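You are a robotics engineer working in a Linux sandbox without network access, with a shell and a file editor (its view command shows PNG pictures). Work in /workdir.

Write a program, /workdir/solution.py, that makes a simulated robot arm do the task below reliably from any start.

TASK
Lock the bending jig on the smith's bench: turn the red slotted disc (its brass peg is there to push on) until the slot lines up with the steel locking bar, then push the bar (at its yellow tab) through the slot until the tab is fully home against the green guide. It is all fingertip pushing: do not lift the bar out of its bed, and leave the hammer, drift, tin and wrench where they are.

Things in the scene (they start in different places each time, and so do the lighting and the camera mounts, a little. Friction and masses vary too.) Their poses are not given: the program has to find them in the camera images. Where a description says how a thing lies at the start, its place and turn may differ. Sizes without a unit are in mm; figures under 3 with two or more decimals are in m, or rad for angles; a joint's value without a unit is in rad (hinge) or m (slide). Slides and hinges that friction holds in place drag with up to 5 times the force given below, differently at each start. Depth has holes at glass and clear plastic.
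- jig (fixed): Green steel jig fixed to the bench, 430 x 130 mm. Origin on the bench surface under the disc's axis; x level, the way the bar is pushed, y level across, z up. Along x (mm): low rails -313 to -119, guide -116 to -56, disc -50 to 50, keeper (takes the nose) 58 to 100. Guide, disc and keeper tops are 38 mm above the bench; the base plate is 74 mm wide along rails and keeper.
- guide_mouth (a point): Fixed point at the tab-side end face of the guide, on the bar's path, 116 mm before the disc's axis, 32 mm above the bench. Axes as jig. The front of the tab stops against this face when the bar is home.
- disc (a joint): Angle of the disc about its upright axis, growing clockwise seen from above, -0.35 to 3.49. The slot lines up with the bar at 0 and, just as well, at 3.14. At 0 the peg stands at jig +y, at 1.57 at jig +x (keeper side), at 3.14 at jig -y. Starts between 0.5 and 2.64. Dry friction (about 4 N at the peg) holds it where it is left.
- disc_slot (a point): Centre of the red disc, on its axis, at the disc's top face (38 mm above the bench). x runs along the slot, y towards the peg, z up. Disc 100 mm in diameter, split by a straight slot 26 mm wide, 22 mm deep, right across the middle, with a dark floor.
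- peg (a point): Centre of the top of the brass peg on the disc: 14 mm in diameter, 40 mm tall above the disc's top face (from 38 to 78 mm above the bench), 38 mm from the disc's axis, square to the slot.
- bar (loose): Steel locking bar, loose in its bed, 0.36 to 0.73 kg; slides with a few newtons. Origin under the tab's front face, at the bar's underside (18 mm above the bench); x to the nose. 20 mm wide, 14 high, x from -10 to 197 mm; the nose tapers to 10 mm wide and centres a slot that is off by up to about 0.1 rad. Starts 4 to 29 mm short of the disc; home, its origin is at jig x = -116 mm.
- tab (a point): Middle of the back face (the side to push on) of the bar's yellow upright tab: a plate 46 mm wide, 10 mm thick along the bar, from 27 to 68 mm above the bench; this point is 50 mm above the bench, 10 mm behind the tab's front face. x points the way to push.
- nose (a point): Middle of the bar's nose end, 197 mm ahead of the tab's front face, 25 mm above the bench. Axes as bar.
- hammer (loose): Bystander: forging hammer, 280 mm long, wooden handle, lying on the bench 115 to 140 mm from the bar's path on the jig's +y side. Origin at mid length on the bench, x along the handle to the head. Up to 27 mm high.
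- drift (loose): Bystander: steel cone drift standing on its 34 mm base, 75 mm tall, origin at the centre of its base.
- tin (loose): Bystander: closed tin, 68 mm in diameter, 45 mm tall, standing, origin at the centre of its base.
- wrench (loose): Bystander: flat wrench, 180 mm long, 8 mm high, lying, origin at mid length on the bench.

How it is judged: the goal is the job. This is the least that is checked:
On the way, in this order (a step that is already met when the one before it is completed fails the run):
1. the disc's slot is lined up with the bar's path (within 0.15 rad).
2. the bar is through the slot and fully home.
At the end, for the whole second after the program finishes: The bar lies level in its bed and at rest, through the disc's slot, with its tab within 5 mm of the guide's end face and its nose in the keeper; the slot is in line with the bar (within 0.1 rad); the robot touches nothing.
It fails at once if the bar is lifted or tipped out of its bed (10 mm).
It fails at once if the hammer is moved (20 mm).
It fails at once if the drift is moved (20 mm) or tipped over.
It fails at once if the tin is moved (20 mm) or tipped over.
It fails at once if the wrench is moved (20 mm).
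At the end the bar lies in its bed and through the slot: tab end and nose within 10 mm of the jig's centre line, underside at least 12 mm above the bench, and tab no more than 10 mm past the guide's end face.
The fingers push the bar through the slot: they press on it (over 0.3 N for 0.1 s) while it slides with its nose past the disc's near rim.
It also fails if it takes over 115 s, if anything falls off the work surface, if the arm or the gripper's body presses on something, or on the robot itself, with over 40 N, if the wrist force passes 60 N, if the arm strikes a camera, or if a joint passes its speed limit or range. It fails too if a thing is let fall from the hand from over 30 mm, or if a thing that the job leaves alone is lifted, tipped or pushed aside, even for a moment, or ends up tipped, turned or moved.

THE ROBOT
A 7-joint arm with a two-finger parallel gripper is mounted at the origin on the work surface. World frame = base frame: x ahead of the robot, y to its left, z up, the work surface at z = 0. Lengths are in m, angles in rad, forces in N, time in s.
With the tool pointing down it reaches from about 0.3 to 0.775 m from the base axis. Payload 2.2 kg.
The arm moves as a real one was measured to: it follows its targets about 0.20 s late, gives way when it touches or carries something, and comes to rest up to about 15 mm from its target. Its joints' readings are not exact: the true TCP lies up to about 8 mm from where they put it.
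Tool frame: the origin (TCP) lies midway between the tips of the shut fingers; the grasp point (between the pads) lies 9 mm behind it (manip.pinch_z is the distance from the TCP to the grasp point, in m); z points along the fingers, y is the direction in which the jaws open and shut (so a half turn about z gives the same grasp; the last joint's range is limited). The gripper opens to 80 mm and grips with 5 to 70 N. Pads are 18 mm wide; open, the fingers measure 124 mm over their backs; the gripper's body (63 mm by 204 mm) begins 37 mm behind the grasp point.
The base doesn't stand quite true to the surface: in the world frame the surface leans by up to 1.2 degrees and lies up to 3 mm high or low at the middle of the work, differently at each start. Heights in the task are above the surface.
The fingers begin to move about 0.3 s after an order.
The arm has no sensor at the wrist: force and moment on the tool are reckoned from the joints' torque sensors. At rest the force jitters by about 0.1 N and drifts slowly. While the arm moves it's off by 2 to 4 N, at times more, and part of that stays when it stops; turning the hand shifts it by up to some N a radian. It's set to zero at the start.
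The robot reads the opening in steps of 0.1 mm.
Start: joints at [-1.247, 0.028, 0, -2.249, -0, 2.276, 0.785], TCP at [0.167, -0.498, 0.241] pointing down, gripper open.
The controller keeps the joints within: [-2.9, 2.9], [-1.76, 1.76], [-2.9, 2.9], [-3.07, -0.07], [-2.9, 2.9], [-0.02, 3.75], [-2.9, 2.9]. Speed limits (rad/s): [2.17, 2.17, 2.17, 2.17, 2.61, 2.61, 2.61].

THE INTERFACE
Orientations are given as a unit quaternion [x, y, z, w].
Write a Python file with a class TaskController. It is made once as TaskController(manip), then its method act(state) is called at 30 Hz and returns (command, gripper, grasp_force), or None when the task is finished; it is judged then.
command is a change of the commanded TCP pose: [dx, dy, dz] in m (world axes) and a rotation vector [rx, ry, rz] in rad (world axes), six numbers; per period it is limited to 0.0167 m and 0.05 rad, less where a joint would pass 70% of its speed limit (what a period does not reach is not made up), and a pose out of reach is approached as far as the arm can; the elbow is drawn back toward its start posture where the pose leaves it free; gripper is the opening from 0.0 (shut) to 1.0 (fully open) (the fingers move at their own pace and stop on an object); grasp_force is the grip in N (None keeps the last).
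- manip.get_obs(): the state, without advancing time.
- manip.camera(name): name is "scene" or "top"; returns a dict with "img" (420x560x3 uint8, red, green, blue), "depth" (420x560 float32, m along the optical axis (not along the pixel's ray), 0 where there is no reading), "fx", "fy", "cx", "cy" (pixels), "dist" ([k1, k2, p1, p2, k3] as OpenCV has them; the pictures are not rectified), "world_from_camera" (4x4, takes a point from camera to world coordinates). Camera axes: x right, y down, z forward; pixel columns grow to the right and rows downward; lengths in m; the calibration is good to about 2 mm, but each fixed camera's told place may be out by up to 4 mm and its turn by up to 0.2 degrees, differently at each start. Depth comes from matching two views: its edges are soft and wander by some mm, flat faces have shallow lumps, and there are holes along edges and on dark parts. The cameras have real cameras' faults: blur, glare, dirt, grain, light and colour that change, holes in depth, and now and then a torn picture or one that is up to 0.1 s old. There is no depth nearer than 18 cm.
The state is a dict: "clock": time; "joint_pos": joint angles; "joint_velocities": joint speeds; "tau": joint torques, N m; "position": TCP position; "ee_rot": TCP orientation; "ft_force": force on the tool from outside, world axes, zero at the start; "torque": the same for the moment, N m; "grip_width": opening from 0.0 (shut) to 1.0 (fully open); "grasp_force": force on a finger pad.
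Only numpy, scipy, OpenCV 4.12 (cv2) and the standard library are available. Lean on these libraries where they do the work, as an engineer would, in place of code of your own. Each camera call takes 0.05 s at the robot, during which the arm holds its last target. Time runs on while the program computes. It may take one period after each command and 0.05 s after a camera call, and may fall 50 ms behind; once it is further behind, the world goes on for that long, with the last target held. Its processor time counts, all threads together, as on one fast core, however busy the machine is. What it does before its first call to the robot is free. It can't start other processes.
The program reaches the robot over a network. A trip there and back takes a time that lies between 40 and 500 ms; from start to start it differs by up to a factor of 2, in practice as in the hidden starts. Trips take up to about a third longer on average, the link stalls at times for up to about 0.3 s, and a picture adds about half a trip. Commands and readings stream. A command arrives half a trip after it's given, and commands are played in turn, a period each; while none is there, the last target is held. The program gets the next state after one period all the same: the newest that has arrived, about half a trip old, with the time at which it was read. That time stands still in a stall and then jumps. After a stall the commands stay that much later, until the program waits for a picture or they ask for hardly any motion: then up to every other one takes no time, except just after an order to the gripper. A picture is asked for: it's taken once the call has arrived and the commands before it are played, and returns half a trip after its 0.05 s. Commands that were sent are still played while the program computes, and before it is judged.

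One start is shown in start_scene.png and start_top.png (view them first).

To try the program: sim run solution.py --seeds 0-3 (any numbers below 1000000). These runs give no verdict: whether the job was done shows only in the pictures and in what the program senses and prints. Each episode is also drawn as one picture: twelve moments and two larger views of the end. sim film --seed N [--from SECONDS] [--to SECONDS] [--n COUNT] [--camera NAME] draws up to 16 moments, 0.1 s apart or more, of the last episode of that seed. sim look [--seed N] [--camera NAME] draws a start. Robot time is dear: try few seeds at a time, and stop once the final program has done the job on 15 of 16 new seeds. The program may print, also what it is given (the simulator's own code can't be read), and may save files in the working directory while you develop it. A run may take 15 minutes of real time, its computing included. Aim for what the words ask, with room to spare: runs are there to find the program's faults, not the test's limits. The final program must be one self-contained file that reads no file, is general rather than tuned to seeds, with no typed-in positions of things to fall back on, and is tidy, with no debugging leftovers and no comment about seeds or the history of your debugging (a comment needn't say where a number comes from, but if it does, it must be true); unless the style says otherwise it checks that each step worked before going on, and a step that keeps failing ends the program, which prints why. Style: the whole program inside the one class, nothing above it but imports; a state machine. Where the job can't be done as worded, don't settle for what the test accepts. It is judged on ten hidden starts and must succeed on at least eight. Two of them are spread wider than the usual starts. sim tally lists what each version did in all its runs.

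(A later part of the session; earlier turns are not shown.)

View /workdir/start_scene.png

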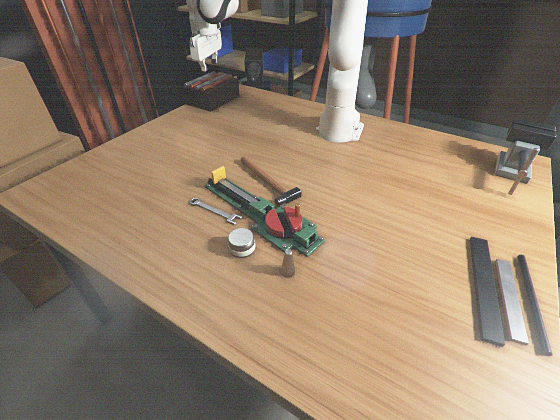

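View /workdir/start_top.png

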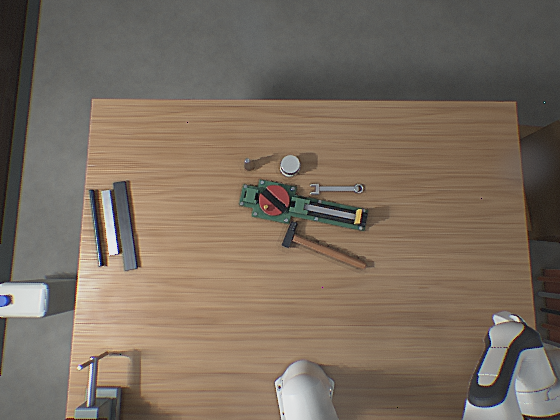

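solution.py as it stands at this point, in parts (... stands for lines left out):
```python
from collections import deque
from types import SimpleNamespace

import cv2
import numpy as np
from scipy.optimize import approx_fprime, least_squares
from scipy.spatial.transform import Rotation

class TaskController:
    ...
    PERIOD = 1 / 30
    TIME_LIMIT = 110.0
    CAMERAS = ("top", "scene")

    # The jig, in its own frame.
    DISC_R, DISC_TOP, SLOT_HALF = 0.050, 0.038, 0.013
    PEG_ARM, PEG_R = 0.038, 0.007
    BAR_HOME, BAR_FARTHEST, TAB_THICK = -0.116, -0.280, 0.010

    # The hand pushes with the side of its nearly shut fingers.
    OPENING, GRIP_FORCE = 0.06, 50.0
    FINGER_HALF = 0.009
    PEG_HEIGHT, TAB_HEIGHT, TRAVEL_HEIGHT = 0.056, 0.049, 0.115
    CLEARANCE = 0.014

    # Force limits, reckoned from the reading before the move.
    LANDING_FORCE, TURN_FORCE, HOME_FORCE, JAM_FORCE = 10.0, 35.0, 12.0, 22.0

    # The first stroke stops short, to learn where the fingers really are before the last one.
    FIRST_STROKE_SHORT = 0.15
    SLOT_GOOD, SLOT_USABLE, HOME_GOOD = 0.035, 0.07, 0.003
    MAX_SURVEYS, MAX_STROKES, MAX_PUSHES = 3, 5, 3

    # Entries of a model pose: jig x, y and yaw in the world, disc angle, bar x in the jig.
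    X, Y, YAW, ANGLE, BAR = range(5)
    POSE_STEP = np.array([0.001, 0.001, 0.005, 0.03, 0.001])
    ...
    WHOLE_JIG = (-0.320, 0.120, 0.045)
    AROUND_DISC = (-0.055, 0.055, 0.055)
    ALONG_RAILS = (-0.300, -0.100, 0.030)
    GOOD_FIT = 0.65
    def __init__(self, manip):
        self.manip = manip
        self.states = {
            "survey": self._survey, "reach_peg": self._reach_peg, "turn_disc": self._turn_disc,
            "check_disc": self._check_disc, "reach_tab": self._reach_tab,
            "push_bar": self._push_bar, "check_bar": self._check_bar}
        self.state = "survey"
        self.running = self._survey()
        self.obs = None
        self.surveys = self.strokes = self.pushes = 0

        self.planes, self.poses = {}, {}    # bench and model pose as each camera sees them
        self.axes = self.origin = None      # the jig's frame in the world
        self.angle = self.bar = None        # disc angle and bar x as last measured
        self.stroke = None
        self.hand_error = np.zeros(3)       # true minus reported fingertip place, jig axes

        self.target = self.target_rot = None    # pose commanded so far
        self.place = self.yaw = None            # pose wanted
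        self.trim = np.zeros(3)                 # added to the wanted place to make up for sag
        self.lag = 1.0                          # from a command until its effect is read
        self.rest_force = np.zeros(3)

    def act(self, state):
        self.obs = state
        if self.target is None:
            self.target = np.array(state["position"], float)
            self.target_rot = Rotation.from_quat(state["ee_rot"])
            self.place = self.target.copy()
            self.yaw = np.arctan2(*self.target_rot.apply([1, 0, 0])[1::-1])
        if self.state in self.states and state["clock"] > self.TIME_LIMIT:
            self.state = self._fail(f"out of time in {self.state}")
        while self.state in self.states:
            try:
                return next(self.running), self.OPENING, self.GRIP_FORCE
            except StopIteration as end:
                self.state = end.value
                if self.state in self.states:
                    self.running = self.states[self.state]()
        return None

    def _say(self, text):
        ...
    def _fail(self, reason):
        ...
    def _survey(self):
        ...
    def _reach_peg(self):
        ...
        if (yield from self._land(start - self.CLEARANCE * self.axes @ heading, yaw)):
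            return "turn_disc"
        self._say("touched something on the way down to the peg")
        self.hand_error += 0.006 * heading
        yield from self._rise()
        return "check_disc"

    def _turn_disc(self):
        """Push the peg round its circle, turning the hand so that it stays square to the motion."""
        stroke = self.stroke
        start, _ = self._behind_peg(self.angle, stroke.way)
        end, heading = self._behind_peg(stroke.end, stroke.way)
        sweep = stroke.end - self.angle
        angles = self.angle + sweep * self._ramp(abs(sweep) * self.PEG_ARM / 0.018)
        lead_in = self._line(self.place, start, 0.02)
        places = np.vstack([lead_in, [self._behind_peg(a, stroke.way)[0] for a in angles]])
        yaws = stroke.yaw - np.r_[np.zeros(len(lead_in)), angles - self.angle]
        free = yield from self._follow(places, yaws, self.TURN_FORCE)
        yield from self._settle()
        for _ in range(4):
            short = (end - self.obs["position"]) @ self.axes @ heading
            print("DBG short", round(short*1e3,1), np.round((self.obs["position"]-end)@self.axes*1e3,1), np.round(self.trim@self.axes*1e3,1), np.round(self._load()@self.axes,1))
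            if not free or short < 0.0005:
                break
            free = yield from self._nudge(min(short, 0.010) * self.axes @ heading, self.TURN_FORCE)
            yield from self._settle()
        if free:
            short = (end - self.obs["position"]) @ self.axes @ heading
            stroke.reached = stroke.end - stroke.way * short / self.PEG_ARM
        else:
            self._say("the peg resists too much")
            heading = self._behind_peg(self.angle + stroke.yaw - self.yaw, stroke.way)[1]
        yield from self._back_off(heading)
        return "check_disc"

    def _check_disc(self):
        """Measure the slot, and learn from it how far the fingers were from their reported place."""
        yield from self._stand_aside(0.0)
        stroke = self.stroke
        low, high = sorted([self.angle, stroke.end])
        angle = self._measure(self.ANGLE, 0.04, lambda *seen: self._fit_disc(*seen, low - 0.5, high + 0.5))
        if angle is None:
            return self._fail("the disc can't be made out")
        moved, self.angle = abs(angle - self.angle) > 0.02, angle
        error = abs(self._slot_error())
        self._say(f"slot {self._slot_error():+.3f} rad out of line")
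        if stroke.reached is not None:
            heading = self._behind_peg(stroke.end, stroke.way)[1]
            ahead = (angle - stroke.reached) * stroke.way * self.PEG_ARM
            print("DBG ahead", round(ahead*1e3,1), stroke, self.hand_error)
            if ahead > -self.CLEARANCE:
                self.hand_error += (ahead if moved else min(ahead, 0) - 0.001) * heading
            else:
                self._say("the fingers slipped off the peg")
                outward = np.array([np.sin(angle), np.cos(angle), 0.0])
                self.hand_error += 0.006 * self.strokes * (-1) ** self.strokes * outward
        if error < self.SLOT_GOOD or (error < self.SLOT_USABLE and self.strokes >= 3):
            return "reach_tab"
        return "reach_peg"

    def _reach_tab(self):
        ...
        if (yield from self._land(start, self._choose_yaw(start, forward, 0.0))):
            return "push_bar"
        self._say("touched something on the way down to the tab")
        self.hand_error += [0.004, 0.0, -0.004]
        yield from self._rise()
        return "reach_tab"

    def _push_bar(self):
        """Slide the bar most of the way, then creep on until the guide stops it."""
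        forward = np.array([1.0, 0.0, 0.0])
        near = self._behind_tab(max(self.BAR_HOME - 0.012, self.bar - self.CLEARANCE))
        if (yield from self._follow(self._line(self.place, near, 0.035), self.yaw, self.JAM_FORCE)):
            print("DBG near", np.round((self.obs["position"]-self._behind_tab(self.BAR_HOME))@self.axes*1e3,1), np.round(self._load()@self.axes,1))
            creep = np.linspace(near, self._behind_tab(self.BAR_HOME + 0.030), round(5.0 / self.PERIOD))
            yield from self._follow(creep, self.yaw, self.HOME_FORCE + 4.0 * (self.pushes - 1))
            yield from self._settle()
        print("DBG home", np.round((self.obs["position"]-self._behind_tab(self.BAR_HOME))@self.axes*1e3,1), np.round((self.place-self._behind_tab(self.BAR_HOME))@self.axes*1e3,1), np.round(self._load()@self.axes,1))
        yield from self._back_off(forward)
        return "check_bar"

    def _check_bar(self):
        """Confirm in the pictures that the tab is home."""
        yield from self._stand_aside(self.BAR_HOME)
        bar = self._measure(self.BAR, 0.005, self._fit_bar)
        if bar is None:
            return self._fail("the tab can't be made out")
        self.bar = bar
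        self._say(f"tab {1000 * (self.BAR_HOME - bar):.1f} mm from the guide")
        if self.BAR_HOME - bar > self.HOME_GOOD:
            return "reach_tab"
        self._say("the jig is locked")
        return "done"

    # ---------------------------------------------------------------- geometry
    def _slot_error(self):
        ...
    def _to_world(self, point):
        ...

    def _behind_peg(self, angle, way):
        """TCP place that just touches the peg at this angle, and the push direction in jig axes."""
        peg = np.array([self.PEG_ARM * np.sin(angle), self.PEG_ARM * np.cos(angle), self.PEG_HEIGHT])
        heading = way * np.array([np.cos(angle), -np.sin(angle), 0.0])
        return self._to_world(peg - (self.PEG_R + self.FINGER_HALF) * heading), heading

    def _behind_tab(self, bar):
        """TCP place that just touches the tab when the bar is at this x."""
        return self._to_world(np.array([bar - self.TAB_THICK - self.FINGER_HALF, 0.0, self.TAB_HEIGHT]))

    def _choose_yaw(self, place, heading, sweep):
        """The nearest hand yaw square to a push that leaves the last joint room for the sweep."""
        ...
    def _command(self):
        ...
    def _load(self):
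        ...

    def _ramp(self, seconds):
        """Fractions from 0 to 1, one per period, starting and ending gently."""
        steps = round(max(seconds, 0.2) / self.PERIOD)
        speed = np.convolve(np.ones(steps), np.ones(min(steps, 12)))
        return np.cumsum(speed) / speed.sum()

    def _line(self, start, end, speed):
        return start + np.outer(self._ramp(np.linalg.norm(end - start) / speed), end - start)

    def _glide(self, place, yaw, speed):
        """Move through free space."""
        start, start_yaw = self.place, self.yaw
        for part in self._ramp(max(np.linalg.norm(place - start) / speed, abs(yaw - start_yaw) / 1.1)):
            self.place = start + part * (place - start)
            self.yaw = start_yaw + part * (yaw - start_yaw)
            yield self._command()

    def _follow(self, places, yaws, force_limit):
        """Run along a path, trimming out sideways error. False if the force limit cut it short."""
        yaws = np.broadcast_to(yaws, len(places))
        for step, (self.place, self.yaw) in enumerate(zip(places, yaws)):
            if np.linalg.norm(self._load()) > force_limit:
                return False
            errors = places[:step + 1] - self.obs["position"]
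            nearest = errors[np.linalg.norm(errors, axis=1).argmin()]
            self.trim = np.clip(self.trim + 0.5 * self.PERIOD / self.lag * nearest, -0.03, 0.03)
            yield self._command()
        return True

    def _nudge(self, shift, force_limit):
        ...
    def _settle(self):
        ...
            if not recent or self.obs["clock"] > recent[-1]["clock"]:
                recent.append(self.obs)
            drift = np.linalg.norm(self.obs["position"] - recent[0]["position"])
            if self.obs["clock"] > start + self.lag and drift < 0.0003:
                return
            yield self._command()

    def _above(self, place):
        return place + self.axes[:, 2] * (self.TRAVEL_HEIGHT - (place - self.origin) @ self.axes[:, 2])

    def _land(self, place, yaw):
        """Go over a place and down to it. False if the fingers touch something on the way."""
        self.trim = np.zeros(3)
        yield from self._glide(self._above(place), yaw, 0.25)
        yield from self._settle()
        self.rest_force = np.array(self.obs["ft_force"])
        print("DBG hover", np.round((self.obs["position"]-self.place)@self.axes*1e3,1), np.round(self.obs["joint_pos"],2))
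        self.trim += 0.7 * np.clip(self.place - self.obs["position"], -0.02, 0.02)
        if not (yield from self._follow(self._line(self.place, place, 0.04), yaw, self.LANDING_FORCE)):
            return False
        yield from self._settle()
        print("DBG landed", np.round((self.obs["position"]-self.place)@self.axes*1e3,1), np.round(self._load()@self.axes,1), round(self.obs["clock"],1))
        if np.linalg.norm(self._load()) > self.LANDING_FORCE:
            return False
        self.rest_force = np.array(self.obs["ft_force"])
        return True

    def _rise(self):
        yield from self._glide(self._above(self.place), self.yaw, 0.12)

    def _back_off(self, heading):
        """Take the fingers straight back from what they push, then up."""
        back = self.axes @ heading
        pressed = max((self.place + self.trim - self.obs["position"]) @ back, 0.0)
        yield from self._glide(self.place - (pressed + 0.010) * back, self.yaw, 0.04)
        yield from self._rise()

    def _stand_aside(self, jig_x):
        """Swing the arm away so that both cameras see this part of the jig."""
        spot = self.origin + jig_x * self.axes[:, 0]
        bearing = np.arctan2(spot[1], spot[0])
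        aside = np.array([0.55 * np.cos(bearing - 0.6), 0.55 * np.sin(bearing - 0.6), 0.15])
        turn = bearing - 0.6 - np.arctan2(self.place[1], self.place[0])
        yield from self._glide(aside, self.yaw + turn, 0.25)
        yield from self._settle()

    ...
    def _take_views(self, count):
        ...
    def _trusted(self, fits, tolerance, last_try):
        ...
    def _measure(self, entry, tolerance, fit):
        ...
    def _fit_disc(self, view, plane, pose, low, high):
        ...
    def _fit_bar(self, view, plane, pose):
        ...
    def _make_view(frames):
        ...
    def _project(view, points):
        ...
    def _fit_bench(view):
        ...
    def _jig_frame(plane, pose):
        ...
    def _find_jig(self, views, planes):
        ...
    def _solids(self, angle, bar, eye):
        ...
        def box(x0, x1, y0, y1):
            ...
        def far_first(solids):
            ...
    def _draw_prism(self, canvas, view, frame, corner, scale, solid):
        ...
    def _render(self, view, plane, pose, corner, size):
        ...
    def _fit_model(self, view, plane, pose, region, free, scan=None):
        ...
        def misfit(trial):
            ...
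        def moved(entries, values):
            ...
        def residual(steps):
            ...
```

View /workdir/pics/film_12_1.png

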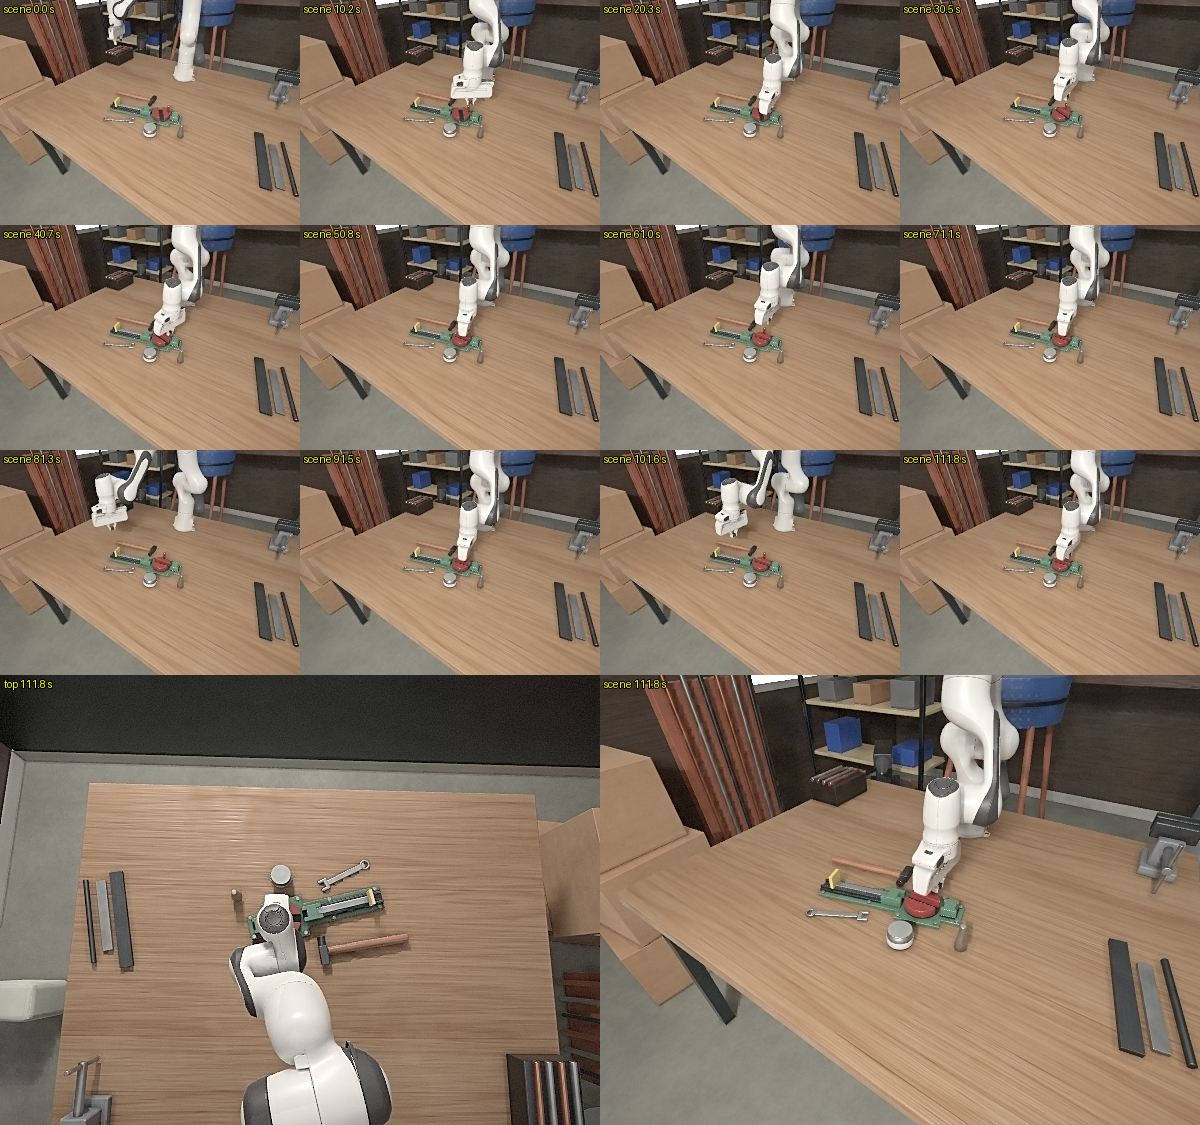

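```bash
cd /workdir; cat > ed.py <<'E'
s=open('solution.py').read()
def sub(a,b,new):
    global s
    i=s.index(a);j=s.index(b,i);s=s[:i]+new+s[j:]
def rep(a,b):
    global s
    assert a in s,a
    s=s.replace(a,b)
sub('    def _turn_disc(','    def _check_disc(','''    def _turn_disc(self):
        """Push the peg round its circle, turning the hand so that it stays square to the motion.

        The arm is a soft spring, so its target runs ahead of the peg along the tangent by whatever
        wind-up the friction asks for. The target is fed on more slowly as the way left shrinks,
        so that the commands still in flight can't carry the disc too far.
        """
        stroke = self.stroke
        length = abs(stroke.end - self.angle) * self.PEG_ARM
        slowest, tolerance = (0.005, 0.003) if self.strokes == 1 else (0.001, 0.0006)
        fed, square, wind_up = -self.CLEARANCE, 0.0, 0.0
        trail = deque(maxlen=12)
        deadline = self.obs["clock"] + 25.0
        while True:
            done, off_path = self._peg_progress()
            trail.append(done)
            if length - done < tolerance:
                self.wind_up = wind_up
                break
            if np.linalg.norm(self._load()) > self.TURN_FORCE or wind_up > 0.1 or self.obs["clock"] > deadline:
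                self._say("the peg resists too much")
                break
            safe = length - done + max(0.75 * self.wind_up - wind_up, 0.0)
            fed += np.clip(0.5 * safe / self.lag, slowest, 0.022) * self.PERIOD
            expected = done + (done - trail[0]) / (len(trail) * self.PERIOD) * self.lag * (done > 0)
            square += 0.12 * (np.clip(expected, 0.0, length) - square)
            touch, heading = self._behind_peg(self.angle + stroke.way * square / self.PEG_ARM, stroke.way)
            wind_up = fed - square
            self.place = touch + wind_up * self.axes @ heading
            self.yaw = stroke.yaw - stroke.way * square / self.PEG_ARM
            self._correct(off_path, slack=0.002 if done > 0 else 0.0)
            if (self.n := getattr(self,"n",0)+1) % 15 == 0: print("DBG t", round(self.obs["clock"],1), np.round(np.array([length,done,square,wind_up])*1e3,1), np.round(off_path@self.axes*1e3,1), np.round(self.trim@self.axes*1e3,1), np.round(self._load()@self.axes,1), np.round(Rotation.from_quat(self.obs["ee_rot"]).apply([0,0,1])[:2],3))
            yield self._command()
        heading = self._behind_peg(self.angle + stroke.way * square / self.PEG_ARM, stroke.way)[1]
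        for command in self._back_off(heading):
            done = max(done, self._peg_progress()[0])
            yield command
        stroke.reached = self.angle + stroke.way * done / self.PEG_ARM
        print("DBG end", round(length*1e3,1), round(done*1e3,1), round(self.wind_up*1e3,1), round(self.obs["clock"],1))
        yield from self._rise()
        return "check_disc"

'''.replace('(self.n := getattr(self,"n",0)+1) % 15 == 0','(setattr(self,"n",getattr(self,"n",0)+1) or self.n) % 15 == 0'))
sub('    def _push_bar(','    def _check_bar(','''    def _push_bar(self):
        """Slide the bar on until it stands still under load at the guide."""
        forward = self.axes[:, 0]
        home = self._behind_tab(self.BAR_HOME)
        trail = deque(maxlen=12)
        while (self.place - home) @ forward < 0.08:
            to_home = home - self.obs["position"]
            left, force = to_home @ forward, -self._load() @ forward
            trail.append(left)
            stopped = left < 0.015 and trail[0] - left < 0.001
            if force > self.JAM_FORCE or (stopped and force > self.HOME_FORCE * self.pushes):
                break
            self.place = self.place + forward * np.clip(0.6 * left, 0.012, 0.04) * self.PERIOD
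            self._correct(to_home - left * forward, slack=0.002)
            if (setattr(self,"n",getattr(self,"n",0)+1) or self.n) % 15 == 0: print("DBG b", round(self.obs["clock"],1), np.round(to_home@self.axes*1e3,1), np.round(self.trim@self.axes*1e3,1), np.round(self._load()@self.axes,1))
            yield self._command()
        print("DBG home", np.round((self.obs["position"]-home)@self.axes*1e3,1), np.round((self.place-home)@self.axes*1e3,1), np.round(self._load()@self.axes,1))
        yield from self._back_off(np.array([1.0, 0.0, 0.0]))
        yield from self._rise()
        return "check_bar"

''')
sub('    def _behind_tab(','    def _behind_tab(','''    def _peg_progress(self):
        """How far the fingers have carried the peg in this stroke, and their way back to its path."""
        hand = Rotation.from_quat(self.obs["ee_rot"])
        lean = hand.apply([0.0, 0.0, -self.PAD_LENGTH]) * [1, 1, 0]
        position = self.obs["position"] + lean
        turned = (self.stroke.yaw - self._yaw_of(hand) + np.pi) % (2 * np.pi) - np.pi
        touch, heading = self._behind_peg(self.angle + turned, self.stroke.way)
        ahead = (position - touch) @ self.axes @ heading
        done = self.stroke.way * turned * self.PEG_ARM + ahead
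        return done, touch + ahead * self.axes @ heading - position

    @staticmethod
    def _yaw_of(hand):
        x, y, _ = hand.apply([1.0, 0.0, 0.0])
        return np.arctan2(y, x)

''')
sub('    def _line(','    def _glide(','')
sub('    def _follow(','    def _above(','''    def _correct(self, error, slack=0.0):
        """Slowly trim out as much of a position error as exceeds the slack."""
        error = self.axes @ (error @ self.axes - np.clip(error @ self.axes, -slack, slack))
        self.trim = np.clip(self.trim + 0.5 * self.PERIOD / self.lag * error, -0.02, 0.02)

    def _wait(self, seconds):
        """Hold for this long by the robot's clock."""
        end = self.obs["clock"] + seconds
        while self.obs["clock"] < end:
            yield self._command()

''')
sub('    def _land(','    def _rise(','''    def _land(self, place, yaw):
        """Go over a place and down to it. False if the fingers touch something on the way."""
        self.trim = np.zeros(3)
        yield from self._glide(self._above(place), yaw, 0.28)
        yield from self._wait(self.lag + 0.3)
        self.rest_force = np.array(self.obs["ft_force"])
        print("DBG hover", np.round((self.obs["position"]-self.place)@self.axes*1e3,1), np.round(self.obs["joint_pos"],2), round(self.lag,2))
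        level = np.array([1.0, 1.0, 0.0])
        self.trim = 0.4 * np.clip(self.place - self.obs["position"], -0.015, 0.015) * level
        for command in chain(self._glide(place, yaw, 0.055), self._wait(self.lag)):
            self._correct((place - self.obs["position"]) * level)
            if self._load()[2] > self.LANDING_FORCE:
                return False
            yield command
        deadline = self.obs["clock"] + 3.0
        while np.linalg.norm(place - self.obs["position"]) > 0.004:
            self._correct(place - self.obs["position"])
            if self._load()[2] > self.LANDING_FORCE:
                return False
            if self.obs["clock"] > deadline:
                return np.linalg.norm(place - self.obs["position"]) < 0.008
            yield self._command()
        print("DBG landed", np.round((self.obs["position"]-self.place)@self.axes*1e3,1), np.round(self._load()@self.axes,1), round(self.obs["clock"],1))
        return True

''')
sub('    def _back_off(','    def _stand_aside(','''    def _back_off(self, heading):
        """Unwind the arm's spring and take the fingers straight back from what they push."""
        forward = self.axes @ heading
        wind_up = max((self.place + self.trim - self.obs["position"]) @ forward, 0.0)
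        yield from self._glide(self.place - (wind_up + 0.012) * forward, self.yaw, 0.06)
        yield from self._wait(self.lag - 0.2)

''')
rep('''self.yaw + turn, 0.25)
        yield from self._settle()''','''self.yaw + turn, 0.28)
        yield from self._wait(0.3)''')
rep("from types","from itertools import chain\nfrom types")
rep("self.yaw = np.arctan2(*self.target_rot.apply([1, 0, 0])[1::-1])","self.yaw = self._yaw_of(self.target_rot)")
rep("OPENING, GRIP_FORCE = 0.06, 50.0\n    FINGER_HALF = 0.009","OPENING, GRIP_FORCE = 0.09, 50.0\n    FINGER_HALF, PAD_LENGTH = 0.009, 0.018")
rep("= 10.0, 35.0, 12.0, 22.0","= 6.0, 38.0, 8.0, 28.0")
rep("FIRST_STROKE_SHORT = 0.15","FIRST_STROKE_SHORT = 0.2")
rep("        self.stroke = None\n","        self.stroke = None\n        self.wind_up = 0.0                  # how far the target had to lead to turn the disc\n")
rep("        self.rest_force = np.array(self.obs[\"ft_force\"])\n        print","        self.rest_force = np.array(self.obs[\"ft_force\"])\n        print")
open('solution.py','w').write(s)
E
python3 ed.py; sim run solution.py --seeds 0-1
```

```text
seed 0: ran (57.45 s, 3.02 s of it while the program computed)
  peaks (forces smoothed over 0.04 s; joint_speed as a share of its limit): {'wrist_N': 16.16, 'joint_speed': 0.3}
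  printed:
    DBG {'top': (array([ 0.61213307,  0.07960577,  1.29720737,  2.24139348, -0.25264356]), np.float64(0.8359213072316427)), 'scene': (array([ 0.61650723,  0.08074023,  1.29886126,  2.22969026, -0.24984063]), np.float64(0.8767807784789888))} [0.612      0.078      1.28840735]
    [  3.1 s] jig at (0.614, 0.080), yaw 1.30; disc at 2.24
    DBG hover [-2.2  2.1 -2.5] [-0.08  0.54  0.3  -1.88 -0.23  2.4  -1.06] 0.68
    DBG landed [-0.3  1.5  1.1] [-0.2  0.4 -1.6] 11.5
    DBG t 12.0 [ 26.8 -14.1   0.   -3. ] [-0.1  0.1 -1.3] [ 4.3 -5.6 -0.5] [ 0.1  0.  -1.7] [-0.01  -0.007]
    DBG t 12.5 [26.8 -3.6  0.   8. ] [-0.4  0.3 -0.9] [ 4.2 -5.5 -1. ] [ 1.4  0.  -1.2] [-0.005 -0.006]
    DBG t 13.0 [26.8  2.5  8.5  9.1] [-0.9  0.7 -0.2] [ 4.1 -5.4 -1.1] [2.8 3.  0.6] [-0.002 -0.001]
    DBG t 13.5 [26.8  2.2  3.4 23.2] [ 0.2 -0.2 -0.3] [ 4.1 -5.4 -1.1] [2.9 9.9 1.4] [-0.009  0.011]
    DBG t 14.0 [26.8  2.7  2.9 32.7] [-0.3  0.3 -0.4] [ 4.1 -5.4 -1.1] [ 5.1 13.   3. ] [-0.017  0.01 ]
    DBG t 14.5 [26.8  3.4  3.8 40.6] [-0.6  0.5 -0.5] [ 4.1 -5.4 -1.1] [ 7.6 15.4  3.1] [-0.026  0.008]
    DBG t 15.0 [26.8  9.7 12.1 39.9] [-1.3  1.2 -0.5] [ 4.1 -5.4 -1.1] [ 8.6 15.2  2.3] [-0.026  0.01 ]
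    DBG t 15.5 [26.8 15.4 20.  37.2] [-1.   1.3 -0.6] [ 4.1 -5.4 -1.1] [11.9 11.9  0. ] [-0.025  0.031]
    DBG t 16.0 [26.8 17.8 20.7 40.2] [-0.5  1.  -0.6] [ 4.1 -5.4 -1.1] [16.3  9.1 -1.6] [-0.019  0.035]
    DBG t 16.4 [26.8 20.  22.4 41.2] [-0.5  1.1 -0.5] [ 4.1 -5.4 -1.1] [15.9  9.5 -1.3] [-0.014  0.035]
    DBG t 16.9 [26.8 21.8 23.  43.1] [-0.5  1.3 -0.5] [ 4.1 -5.4 -1.1] [16.2  8.4 -2.3] [-0.011  0.034]
    DBG end 26.8 26.9 42.3 19.0
    DBG {'top': [2.9006, 0.851], 'scene': [2.9124, 0.8541]}
    [ 22.0 s] slot -0.235 rad out of line
    DBG ahead -1.4 namespace(way=np.float64(1.0), end=np.float64(2.941592653589793), yaw=np.float64(2.2041373819292636), reached=np.float64(2.9425649654996113)) [0. 0. 0.]
    DBG hover [ 0.   4.2 -1. ] [ 0.08  0.57  0.08 -1.8  -0.04  2.37 -0.56] 0.68
    DBG landed [-1.7  1.6  0.6] [ 0.1  1.  -1.6] 28.3
    DBG t 28.4 [  8.9 -13.    0.   -8.9] [ 0.2 -0.8 -0.8] [ 3.8 -6.7 -0.1] [ 0.1  0.7 -1.5] [-0.012 -0.002]
    DBG t 29.0 [  8.9 -13.    0.    2.1] [-0.3  1.1 -1.2] [ 3.8 -6.6 -0.6] [ 0.6  0.3 -2.1] [-0.009 -0.005]
    DBG t 29.5 [ 8.9 -4.4  0.  13.1] [-0.6  2.5 -1. ] [ 3.6 -6.  -1. ] [ 0.8 -0.5 -2.8] [-0.009 -0.011]
    DBG t 30.0 [ 8.9 -1.4  0.  22.3] [-0.7  3.  -0.8] [ 3.4 -4.9 -1.3] [ 4.2  2.6 -1.7] [-0.01  -0.007]
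    DBG t 30.5 [ 8.9 -0.9  0.  28.3] [-0.7  3.1 -0.8] [ 3.1 -3.8 -1.6] [ 7.6  4.5 -0.2] [-0.011 -0.   ]
    DBG t 31.0 [ 8.9 -0.6  0.  32.4] [-0.7  3.1 -0.8] [ 2.9 -2.6 -1.9] [9.9 6.  2.2] [-0.012  0.005]
    DBG t 31.5 [ 8.9 -0.4  0.  35.9] [-0.7  3.1 -0.8] [ 2.6 -1.5 -2.2] [12.   5.6  2.2] [-0.011  0.008]
    DBG t 32.0 [ 8.9 -0.2  0.  39.3] [-0.7  3.  -0.8] [ 2.3 -0.4 -2.5] [13.5  5.3  2.2] [-0.008  0.01 ]
    DBG t 32.5 [ 8.9  0.2  0.2 42.3] [-0.7  3.  -0.8] [ 2.1  0.6 -2.7] [14.9  5.1  2. ] [-0.004  0.013]
    DBG t 33.0 [ 8.9  3.3  4.8 40.5] [-0.8  3.3 -0.8] [ 2.1  1.  -2.7] [14.5  5.   3. ] [-0.001  0.014]
    DBG t 33.5 [ 8.9  5.3  7.4 39.4] [-0.7  3.2 -0.9] [ 2.1  1.5 -2.7] [15.8  3.1  2.3] [0.004 0.025]
    DBG t 34.0 [ 8.9  7.6  8.2 39.6] [-0.3  2.8 -0.9] [ 2.1  1.9 -2.7] [15.8  1.7  1.2] [0.013 0.032]
    DBG end 8.9 9.2 39.4 35.9
    DBG {'top': [3.1535, 0.8415], 'scene': [3.1727, 0.8595]}
    [ 38.9 s] slot +0.022 rad out of line
    DBG ahead 0.6 namespace(way=np.float64(1.0), end=3.141592653589793, yaw=np.float64(1.5331330019655784), reached=np.float64(3.1475257799792224)) [0.00134287 0.00027221 0.        ]
    DBG hover [2.7 5.7 0.4] [-0.32  0.36 -0.03 -2.15  0.03  2.5  -0.86] 0.68
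    DBG landed [ 0.1 -0.7  1.3] [-1.9 -0.3  0.9] 44.3
    DBG b 44.6 [149.2   1.2  -1.6] [-2.4 -6.9  0.1] [-2.  -0.   0.5]
    DBG b 45.1 [140.7   1.8  -1.4] [-2.4 -6.9  0.1] [-3.6 -1.5 -0.3]
    DBG b 45.6 [127.1   2.4  -1.3] [-2.4 -6.9  0.1] [-6.4 -0.7  1.6]
    DBG b 46.0 [108.6   3.1  -1.3] [-2.4 -6.6  0.1] [-5.1 -0.4  2.2]
    DBG b 46.6 [88.7  3.1 -1.3] [-2.4 -6.2  0.1] [-6.2 -0.3  2.2]
    DBG b 47.1 [68.2  2.5 -1.3] [-2.4 -5.9  0.1] [-4.5 -0.6  2.3]
    DBG b 47.6 [48.   1.2 -1.4] [-2.4 -5.8  0.1] [-3.8 -0.8  0.9]
    DBG b 48.1 [29.2  0.5 -1.5] [-2.4 -5.8  0.1] [-4.1 -1.7  1. ]
    DBG b 48.6 [18.   0.9 -2. ] [-2.4 -5.8  0.1] [-5.1 -1.1  2. ]
    DBG b 49.1 [11.   1.3 -2.4] [-2.4 -5.8 -0. ] [-3.6 -1.1  2.5]
    DBG b 49.6 [ 5.5  1.5 -2.3] [-2.4 -5.8 -0.2] [-4.  -1.   2.3]
    DBG b 50.1 [-0.8  1.7 -2.3] [-2.4 -5.8 -0.3] [-4.2 -1.8  2.3]
    DBG b 50.6 [-1.7  1.7 -2.3] [-2.4 -5.8 -0.4] [-7.6 -1.2  3.2]
    DBG home [ 1.7 -1.7  2.3] [22.5 -0.   0. ] [-8.  -1.2  3.3]
    DBG {'top': [-0.1154, 0.8609], 'scene': [-0.116, 0.8533]}
    [ 54.7 s] tab -0.3 mm from the guide
    [ 54.7 s] the jig is locked
seed 1: ran (94.56 s, 3.48 s of it while the program computed)
  peaks (forces smoothed over 0.04 s; joint_speed as a share of its limit): {'wrist_N': 26.79, 'joint_speed': 0.37}
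  printed:
    DBG {'top': (array([ 0.50193102,  0.09769784,  1.8218183 ,  1.17136174, -0.26406929]), np.float64(0.8937062610818465)), 'scene': (array([ 0.51147102,  0.09593395,  1.82489761,  1.17974128, -0.26405447]), np.float64(0.8818644694556931))} [0.504      0.094      1.82840735]
    [  4.4 s] jig at (0.507, 0.097), yaw 1.82; disc at 1.18
    DBG hover [-0.2  3.1 -1.8] [-0.08  0.29  0.34 -2.31 -0.18  2.59  0.55] 0.84
    DBG landed [0.1 2.9 1.1] [-2.8 -0.2 -2. ] 12.1
    DBG t 12.5 [ 37.1 -13.3   0.   -3. ] [-0.9 -0.4 -1.7] [ 0.9 -5.7 -0.4] [-2.6  0.2 -1.7] [-0.007 -0.009]
    DBG t 13.0 [ 37.1 -12.5   0.    8. ] [ 1.1  0.5 -1.4] [ 0.9 -5.8 -0.9] [-2.3 -0.1 -1.3] [-0.008 -0.009]
    DBG t 13.5 [37.1 -4.7  0.  19. ] [2.5 1.  3.8] [ 1.5 -5.5 -0.5] [-1.1 -1.4  0.1] [-0.012 -0.008]
    DBG t 14.0 [37.1 -0.6  0.  30. ] [2.8 1.1 6.2] [ 2.3 -5.2  1.3] [ 0.6 -5.8 -3.1] [-0.003 -0.003]
    DBG t 14.5 [37.1 -0.1  0.  41. ] [2.7 1.1 6. ] [ 3.2 -4.8  3.1] [  2.5 -11.1  -6.5] [0.014 0.005]
    DBG t 15.0 [37.1  0.3  0.6 51.4] [2.6 1.1 5.8] [ 3.5 -4.7  4.4] [  4.  -17.1  -9.9] [0.03  0.012]
    DBG t 15.5 [37.1  1.2  1.4 61.4] [2.5 1.1 5.6] [ 3.7 -4.7  5.5] [  5.6 -21.6 -12.9] [0.044 0.018]
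    DBG t 16.0 [37.1  9.7 15.  57.3] [2.3 1.  5.7] [ 3.8 -4.7  6.6] [  6.3 -20.4 -14.4] [0.044 0.018]
    DBG t 16.5 [37.1 19.  27.7 51.4] [2.6 1.8 5.8] [ 3.9 -4.7  7.7] [ 12.9 -17.  -13.2] [0.04  0.018]
    DBG t 17.0 [37.1 24.4 32.2 51.3] [2.2 3.4 5.6] [ 4.  -4.6  8.8] [18.7 -7.7 -9.2] [0.028 0.038]
    DBG t 17.5 [37.1 32.3 35.9 50.5] [1.5 4.2 5.6] [ 4.  -4.   9.9] [20.2 -2.5 -8.1] [0.009 0.037]
    DBG end 37.1 38.3 51.3 20.0
    DBG {'top': [0.2632, 0.9161], 'scene': [0.3006, 0.9277]}
    [ 22.8 s] slot +0.282 rad out of line
    DBG ahead -4.4 namespace(way=np.float64(-1.0), end=np.float64(0.2), yaw=np.float64(0.6479097523844706), reached=np.float64(0.16716258485230617)) [0. 0. 0.]
    DBG hover [0.1 2.3 1.6] [ 0.12  0.17  0.13 -2.44 -0.02  2.6  -0.49] 0.84
    DBG landed [0.3 3.6 1.4] [ 1.9 -1.1 -0.3] 29.6
    DBG t 29.7 [ 10.7 -13.2   0.  -10.3] [-0.8 -2.8 -1.7] [-0.1 -4.1 -0.1] [ 1.8 -0.8 -0.4] [-0.013  0.007]
    DBG t 30.2 [ 10.7 -13.2   0.    0.7] [-0.5 -1.7 -1.9] [-0.3 -4.8 -0.7] [ 2.2 -0.5 -0.7] [-0.011  0.006]
    DBG t 30.7 [10.7 -6.2  0.  11.7] [-0.1 -0.3 -1.4] [-0.4 -5.1 -1.2] [ 3.8 -1.4 -1.1] [-0.011  0.002]
    DBG t 31.2 [10.7 -2.6  0.  22. ] [ 0.2  0.7 -1.2] [-0.4 -4.9 -1.5] [ 7.5 -0.5  0.3] [-0.011 -0.001]
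    DBG t 31.7 [10.7 -2.3  0.  29.7] [ 0.2  0.8 -1.1] [-0.3 -4.7 -1.9] [13.   0.5  2.8] [-0.011 -0.001]
    DBG t 32.2 [10.7 -2.   0.  35.3] [ 0.2  0.9 -1. ] [-0.2 -4.5 -2.2] [17.1  1.2  5.2] [-0.012  0.001]
    DBG t 32.7 [10.7 -1.8  0.  39.5] [ 0.3  0.9 -1.1] [-0.2 -4.2 -2.5] [20.   0.9  5.5] [-0.01   0.005]
    DBG t 33.2 [10.7 -1.7  0.  43.2] [ 0.3  0.9 -1.1] [-0.1 -3.9 -2.8] [22.   0.6  5.7] [-0.008  0.007]
    DBG t 33.7 [10.7 -1.6  0.  46.8] [ 0.3  0.9 -1.1] [-0.  -3.7 -3.2] [23.6  0.3  5.6] [-0.007  0.009]
    DBG t 34.2 [10.7 -1.4  0.  50.5] [ 0.3  0.9 -1.1] [ 0.1 -3.4 -3.5] [25.  -0.1  5.7] [-0.006  0.011]
    DBG t 34.7 [10.7  2.2  3.8 49.8] [ 0.1  0.4 -1.1] [ 0.1 -3.2 -3.7] [24.3  0.6  6.5] [-0.006  0.012]
    DBG t 35.2 [10.7  7.5  9.6 45.7] [ 0.1  0.3 -1.1] [ 0.1 -3.2 -3.7] [23.7  1.8  8.3] [-0.007  0.012]
    DBG t 35.7 [10.7 10.  10.6 45.4] [ 0.1  1.1 -1.2] [ 0.1 -3.2 -3.7] [23.3  8.7 11. ] [-0.011  0.021]
    DBG end 10.7 10.4 45.4 37.8
    DBG {'top': [-0.0013, 0.8993], 'scene': [0.0534, 0.9232]}
    DBG {'top': [-0.002, 0.9], 'scene': [0.057, 0.9232]}
    [ 40.5 s] slot +0.057 rad out of line
    DBG ahead -1.8 namespace(way=np.float64(-1.0), end=-5.551115123125783e-17, yaw=np.float64(1.541514511038927), reached=np.float64(0.008588544811100662)) [ 0.00427228 -0.00086603  0.        ]
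    DBG hover [0.3 0.1 1. ] [ 0.11  0.16  0.12 -2.46 -0.01  2.61 -0.74] 0.84
    DBG landed [0.  3.7 1.5] [2.1 0.5 0.3] 53.0
    DBG t 53.4 [  2.2 -13.6   0.   -4.5] [-0.1 -2.5 -1.7] [-0.3 -4.4 -0.9] [2.2 0.8 0.4] [-0.011  0.006]
    DBG t 53.9 [ 2.2 -9.9  0.   6.5] [-0.1 -1.6 -1.2] [-0.4 -5.  -1.3] [2.  1.4 0.6] [-0.01   0.003]
    DBG t 54.4 [ 2.2 -1.6  0.  15.6] [-0.1 -0.9 -0.7] [-0.4 -5.3 -1.6] [8.5 2.2 1.1] [-0.01  -0.001]
    DBG t 54.9 [ 2.2 -1.4  0.  21.3] [-0.  -0.7 -0.7] [-0.4 -5.6 -1.8] [9.3 3.5 1.5] [-0.01  -0.001]
    DBG t 55.4 [ 2.2 -1.2  0.  25.5] [-0.  -0.6 -0.7] [-0.4 -5.8 -2. ] [13.2  5.   2.6] [-0.01  -0.001]
    DBG t 55.9 [ 2.2 -1.1  0.  28.6] [-0.  -0.6 -0.7] [-0.4 -6.  -2.2] [15.7  6.   3.6] [-0.01 -0.  ]
    DBG t 56.4 [ 2.2 -1.   0.  30.9] [-0.  -0.5 -0.7] [-0.4 -6.1 -2.5] [17.6  6.7  4.7] [-0.01   0.001]
    DBG t 56.9 [ 2.2 -0.9  0.  32.5] [-0.  -0.5 -0.7] [-0.4 -6.3 -2.7] [18.6  7.1  5.3] [-0.011  0.002]
    DBG t 57.4 [ 2.2 -0.9  0.  33.7] [-0.  -0.5 -0.7] [-0.4 -6.4 -2.9] [19.5  7.4  5.5] [-0.011  0.003]
    DBG t 57.9 [ 2.2 -0.8  0.  34.6] [-0.  -0.5 -0.7] [-0.5 -6.6 -3.1] [20.4  7.5  6. ] [-0.011  0.004]
    DBG t 58.4 [ 2.2 -0.7  0.  35.5] [-0.  -0.5 -0.7] [-0.5 -6.7 -3.3] [21.4  6.5  4.7] [-0.011  0.005]
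    DBG t 58.9 [ 2.2 -0.7  0.  36.4] [-0.  -0.4 -0.7] [-0.5 -6.8 -3.5] [21.   6.7  4.7] [-0.011  0.005]
    DBG t 59.4 [ 2.2 -0.7  0.  37.2] [-0.  -0.4 -0.7] [-0.5 -7.  -3.7] [21.4  6.9  4.8] [-0.011  0.006]
    DBG t 59.9 [ 2.2 -0.6  0.  38.1] [-0.  -0.4 -0.7] [-0.5 -7.1 -4. ] [21.8  6.9  4.8] [-0.011  0.006]
    DBG t 60.4 [ 2.2 -0.6  0.  38.9] [-0.  -0.4 -0.7] [-0.5 -7.2 -4.2] [22.1  7.2  4.8] [-0.011  0.006]
    DBG t 60.9 [ 2.2 -0.6  0.  39.7] [-0.  -0.4 -0.7] [-0.5 -7.3 -4.4] [22.5  7.4  4.8] [-0.011  0.007]
    DBG t 61.4 [ 2.2 -0.6  0.  40.5] [-0.  -0.4 -0.7] [-0.5 -7.5 -4.6] [22.8  7.6  5. ] [-0.011  0.007]
    DBG t 61.9 [ 2.2 -0.5  0.  41.3] [-0.  -0.4 -0.7] [-0.5 -7.6 -4.9] [23.1  7.8  5.2] [-0.012  0.008]
    DBG t 62.4 [ 2.2 -0.5  0.  42.1] [-0.  -0.4 -0.7] [-0.5 -7.7 -5.1] [23.5  7.9  5.3] [-0.012  0.008]
    DBG t 62.9 [ 2.2 -0.5  0.  42.9] [-0.  -0.4 -0.7] [-0.5 -7.8 -5.3] [23.7  7.9  5.5] [-0.012  0.008]
    DBG t 63.4 [ 2.2 -0.2  0.  43.7] [-0.  -0.4 -0.7] [-0.5 -7.9 -5.5] [23.9  8.3  6.1] [-0.012  0.009]
    DBG t 63.9 [ 2.2  0.6  1.2 43.1] [-0.  -0.5 -0.7] [-0.5 -7.9 -5.6] [23.8  9.1  7.9] [-0.012  0.009]
    DBG t 64.4 [ 2.2  1.5  2.  42.8] [-0.  -0.5 -0.6] [-0.5 -7.9 -5.6] [23.  11.3 11.9] [-0.013  0.009]
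    DBG end 2.2 2.2 42.8 66.4
    DBG {'top': [-0.0692, 0.9025], 'scene': [-0.0266, 0.9208]}
    DBG {'top': [-0.0693, 0.9028], 'scene': [-0.03, 0.9207]}
    [ 69.2 s] slot -0.050 rad out of line
    DBG ahead 1.9 namespace(way=np.float64(-1.0), end=-4.85722573273506e-17, yaw=np.float64(1.7663533885179081), reached=np.float64(-0.0008043213747395139)) [ 0.00611233 -0.00086603  0.        ]
    DBG hover [ 3.6  1.4 -1. ] [-0.29  0.46 -0.03 -1.99  0.03  2.47 -1.36] 0.83
    DBG landed [0.7 2.1 1.1] [ 0.3 -0.8  0.4] 80.2
    DBG b 80.6 [162.1  -0.7  -1.6] [-5.4 -3.9  0.1] [ 0.2 -0.7 -0.3]
    DBG b 81.1 [156.6   3.1  -1.4] [-5.4 -3.9  0.1] [-1.4 -0.8 -0.4]
    DBG b 81.7 [146.8   6.4   0.5] [-5.4 -2.9  0.1] [-4.3  0.2  2.9]
    DBG b 82.1 [127.5   6.5   0.6] [-5.4 -1.6  0.1] [-4.5  0.4  2.7]
    DBG b 82.7 [106.5   6.5   0.7] [-5.4 -0.2  0.1] [-4.1  0.3  2.4]
    DBG b 83.1 [86.8  5.2  0.8] [-5.4  0.9  0.1] [-3.9 -2.   2.2]
    DBG b 83.6 [67.7  4.4  0.9] [-5.4  1.7  0.1] [-2.9 -1.4  0.3]
    DBG b 84.2 [47.3  3.9  1. ] [-5.4  2.4  0.1] [-4.1 -1.7  1. ]
    DBG b 84.6 [30.2  3.9  1.1] [-5.4  3.   0.1] [-4.1 -1.   1.2]
    DBG b 85.1 [20.6  4.   0.7] [-5.4  3.6  0.1] [-6.3 -2.2  1.6]
    DBG b 85.6 [9.7 4.  0.3] [-5.4  4.2  0.1] [-5.8 -1.9  1.3]
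    DBG b 86.1 [4.2 3.9 0.4] [-5.4  4.8  0.1] [-6.  -1.9  1.4]
    DBG b 86.6 [-0.3  3.9  0.5] [-5.4  5.3  0.1] [-7.9 -1.3  0.7]
    DBG home [ 0.3 -3.9 -0.5] [32.1 -0.  -0. ] [-8.7 -1.6  0.7]
    DBG {'top': [-0.115, 0.82], 'scene': [-0.1161, 0.8887]}
    [ 91.1 s] tab -0.4 mm from the guide
    [ 91.1 s] the jig is locked
seed 0 drawn, picture: /workdir/pics/film_14_0.png
seed 1 drawn, picture: /workdir/pics/film_14_1.png
2 run
```

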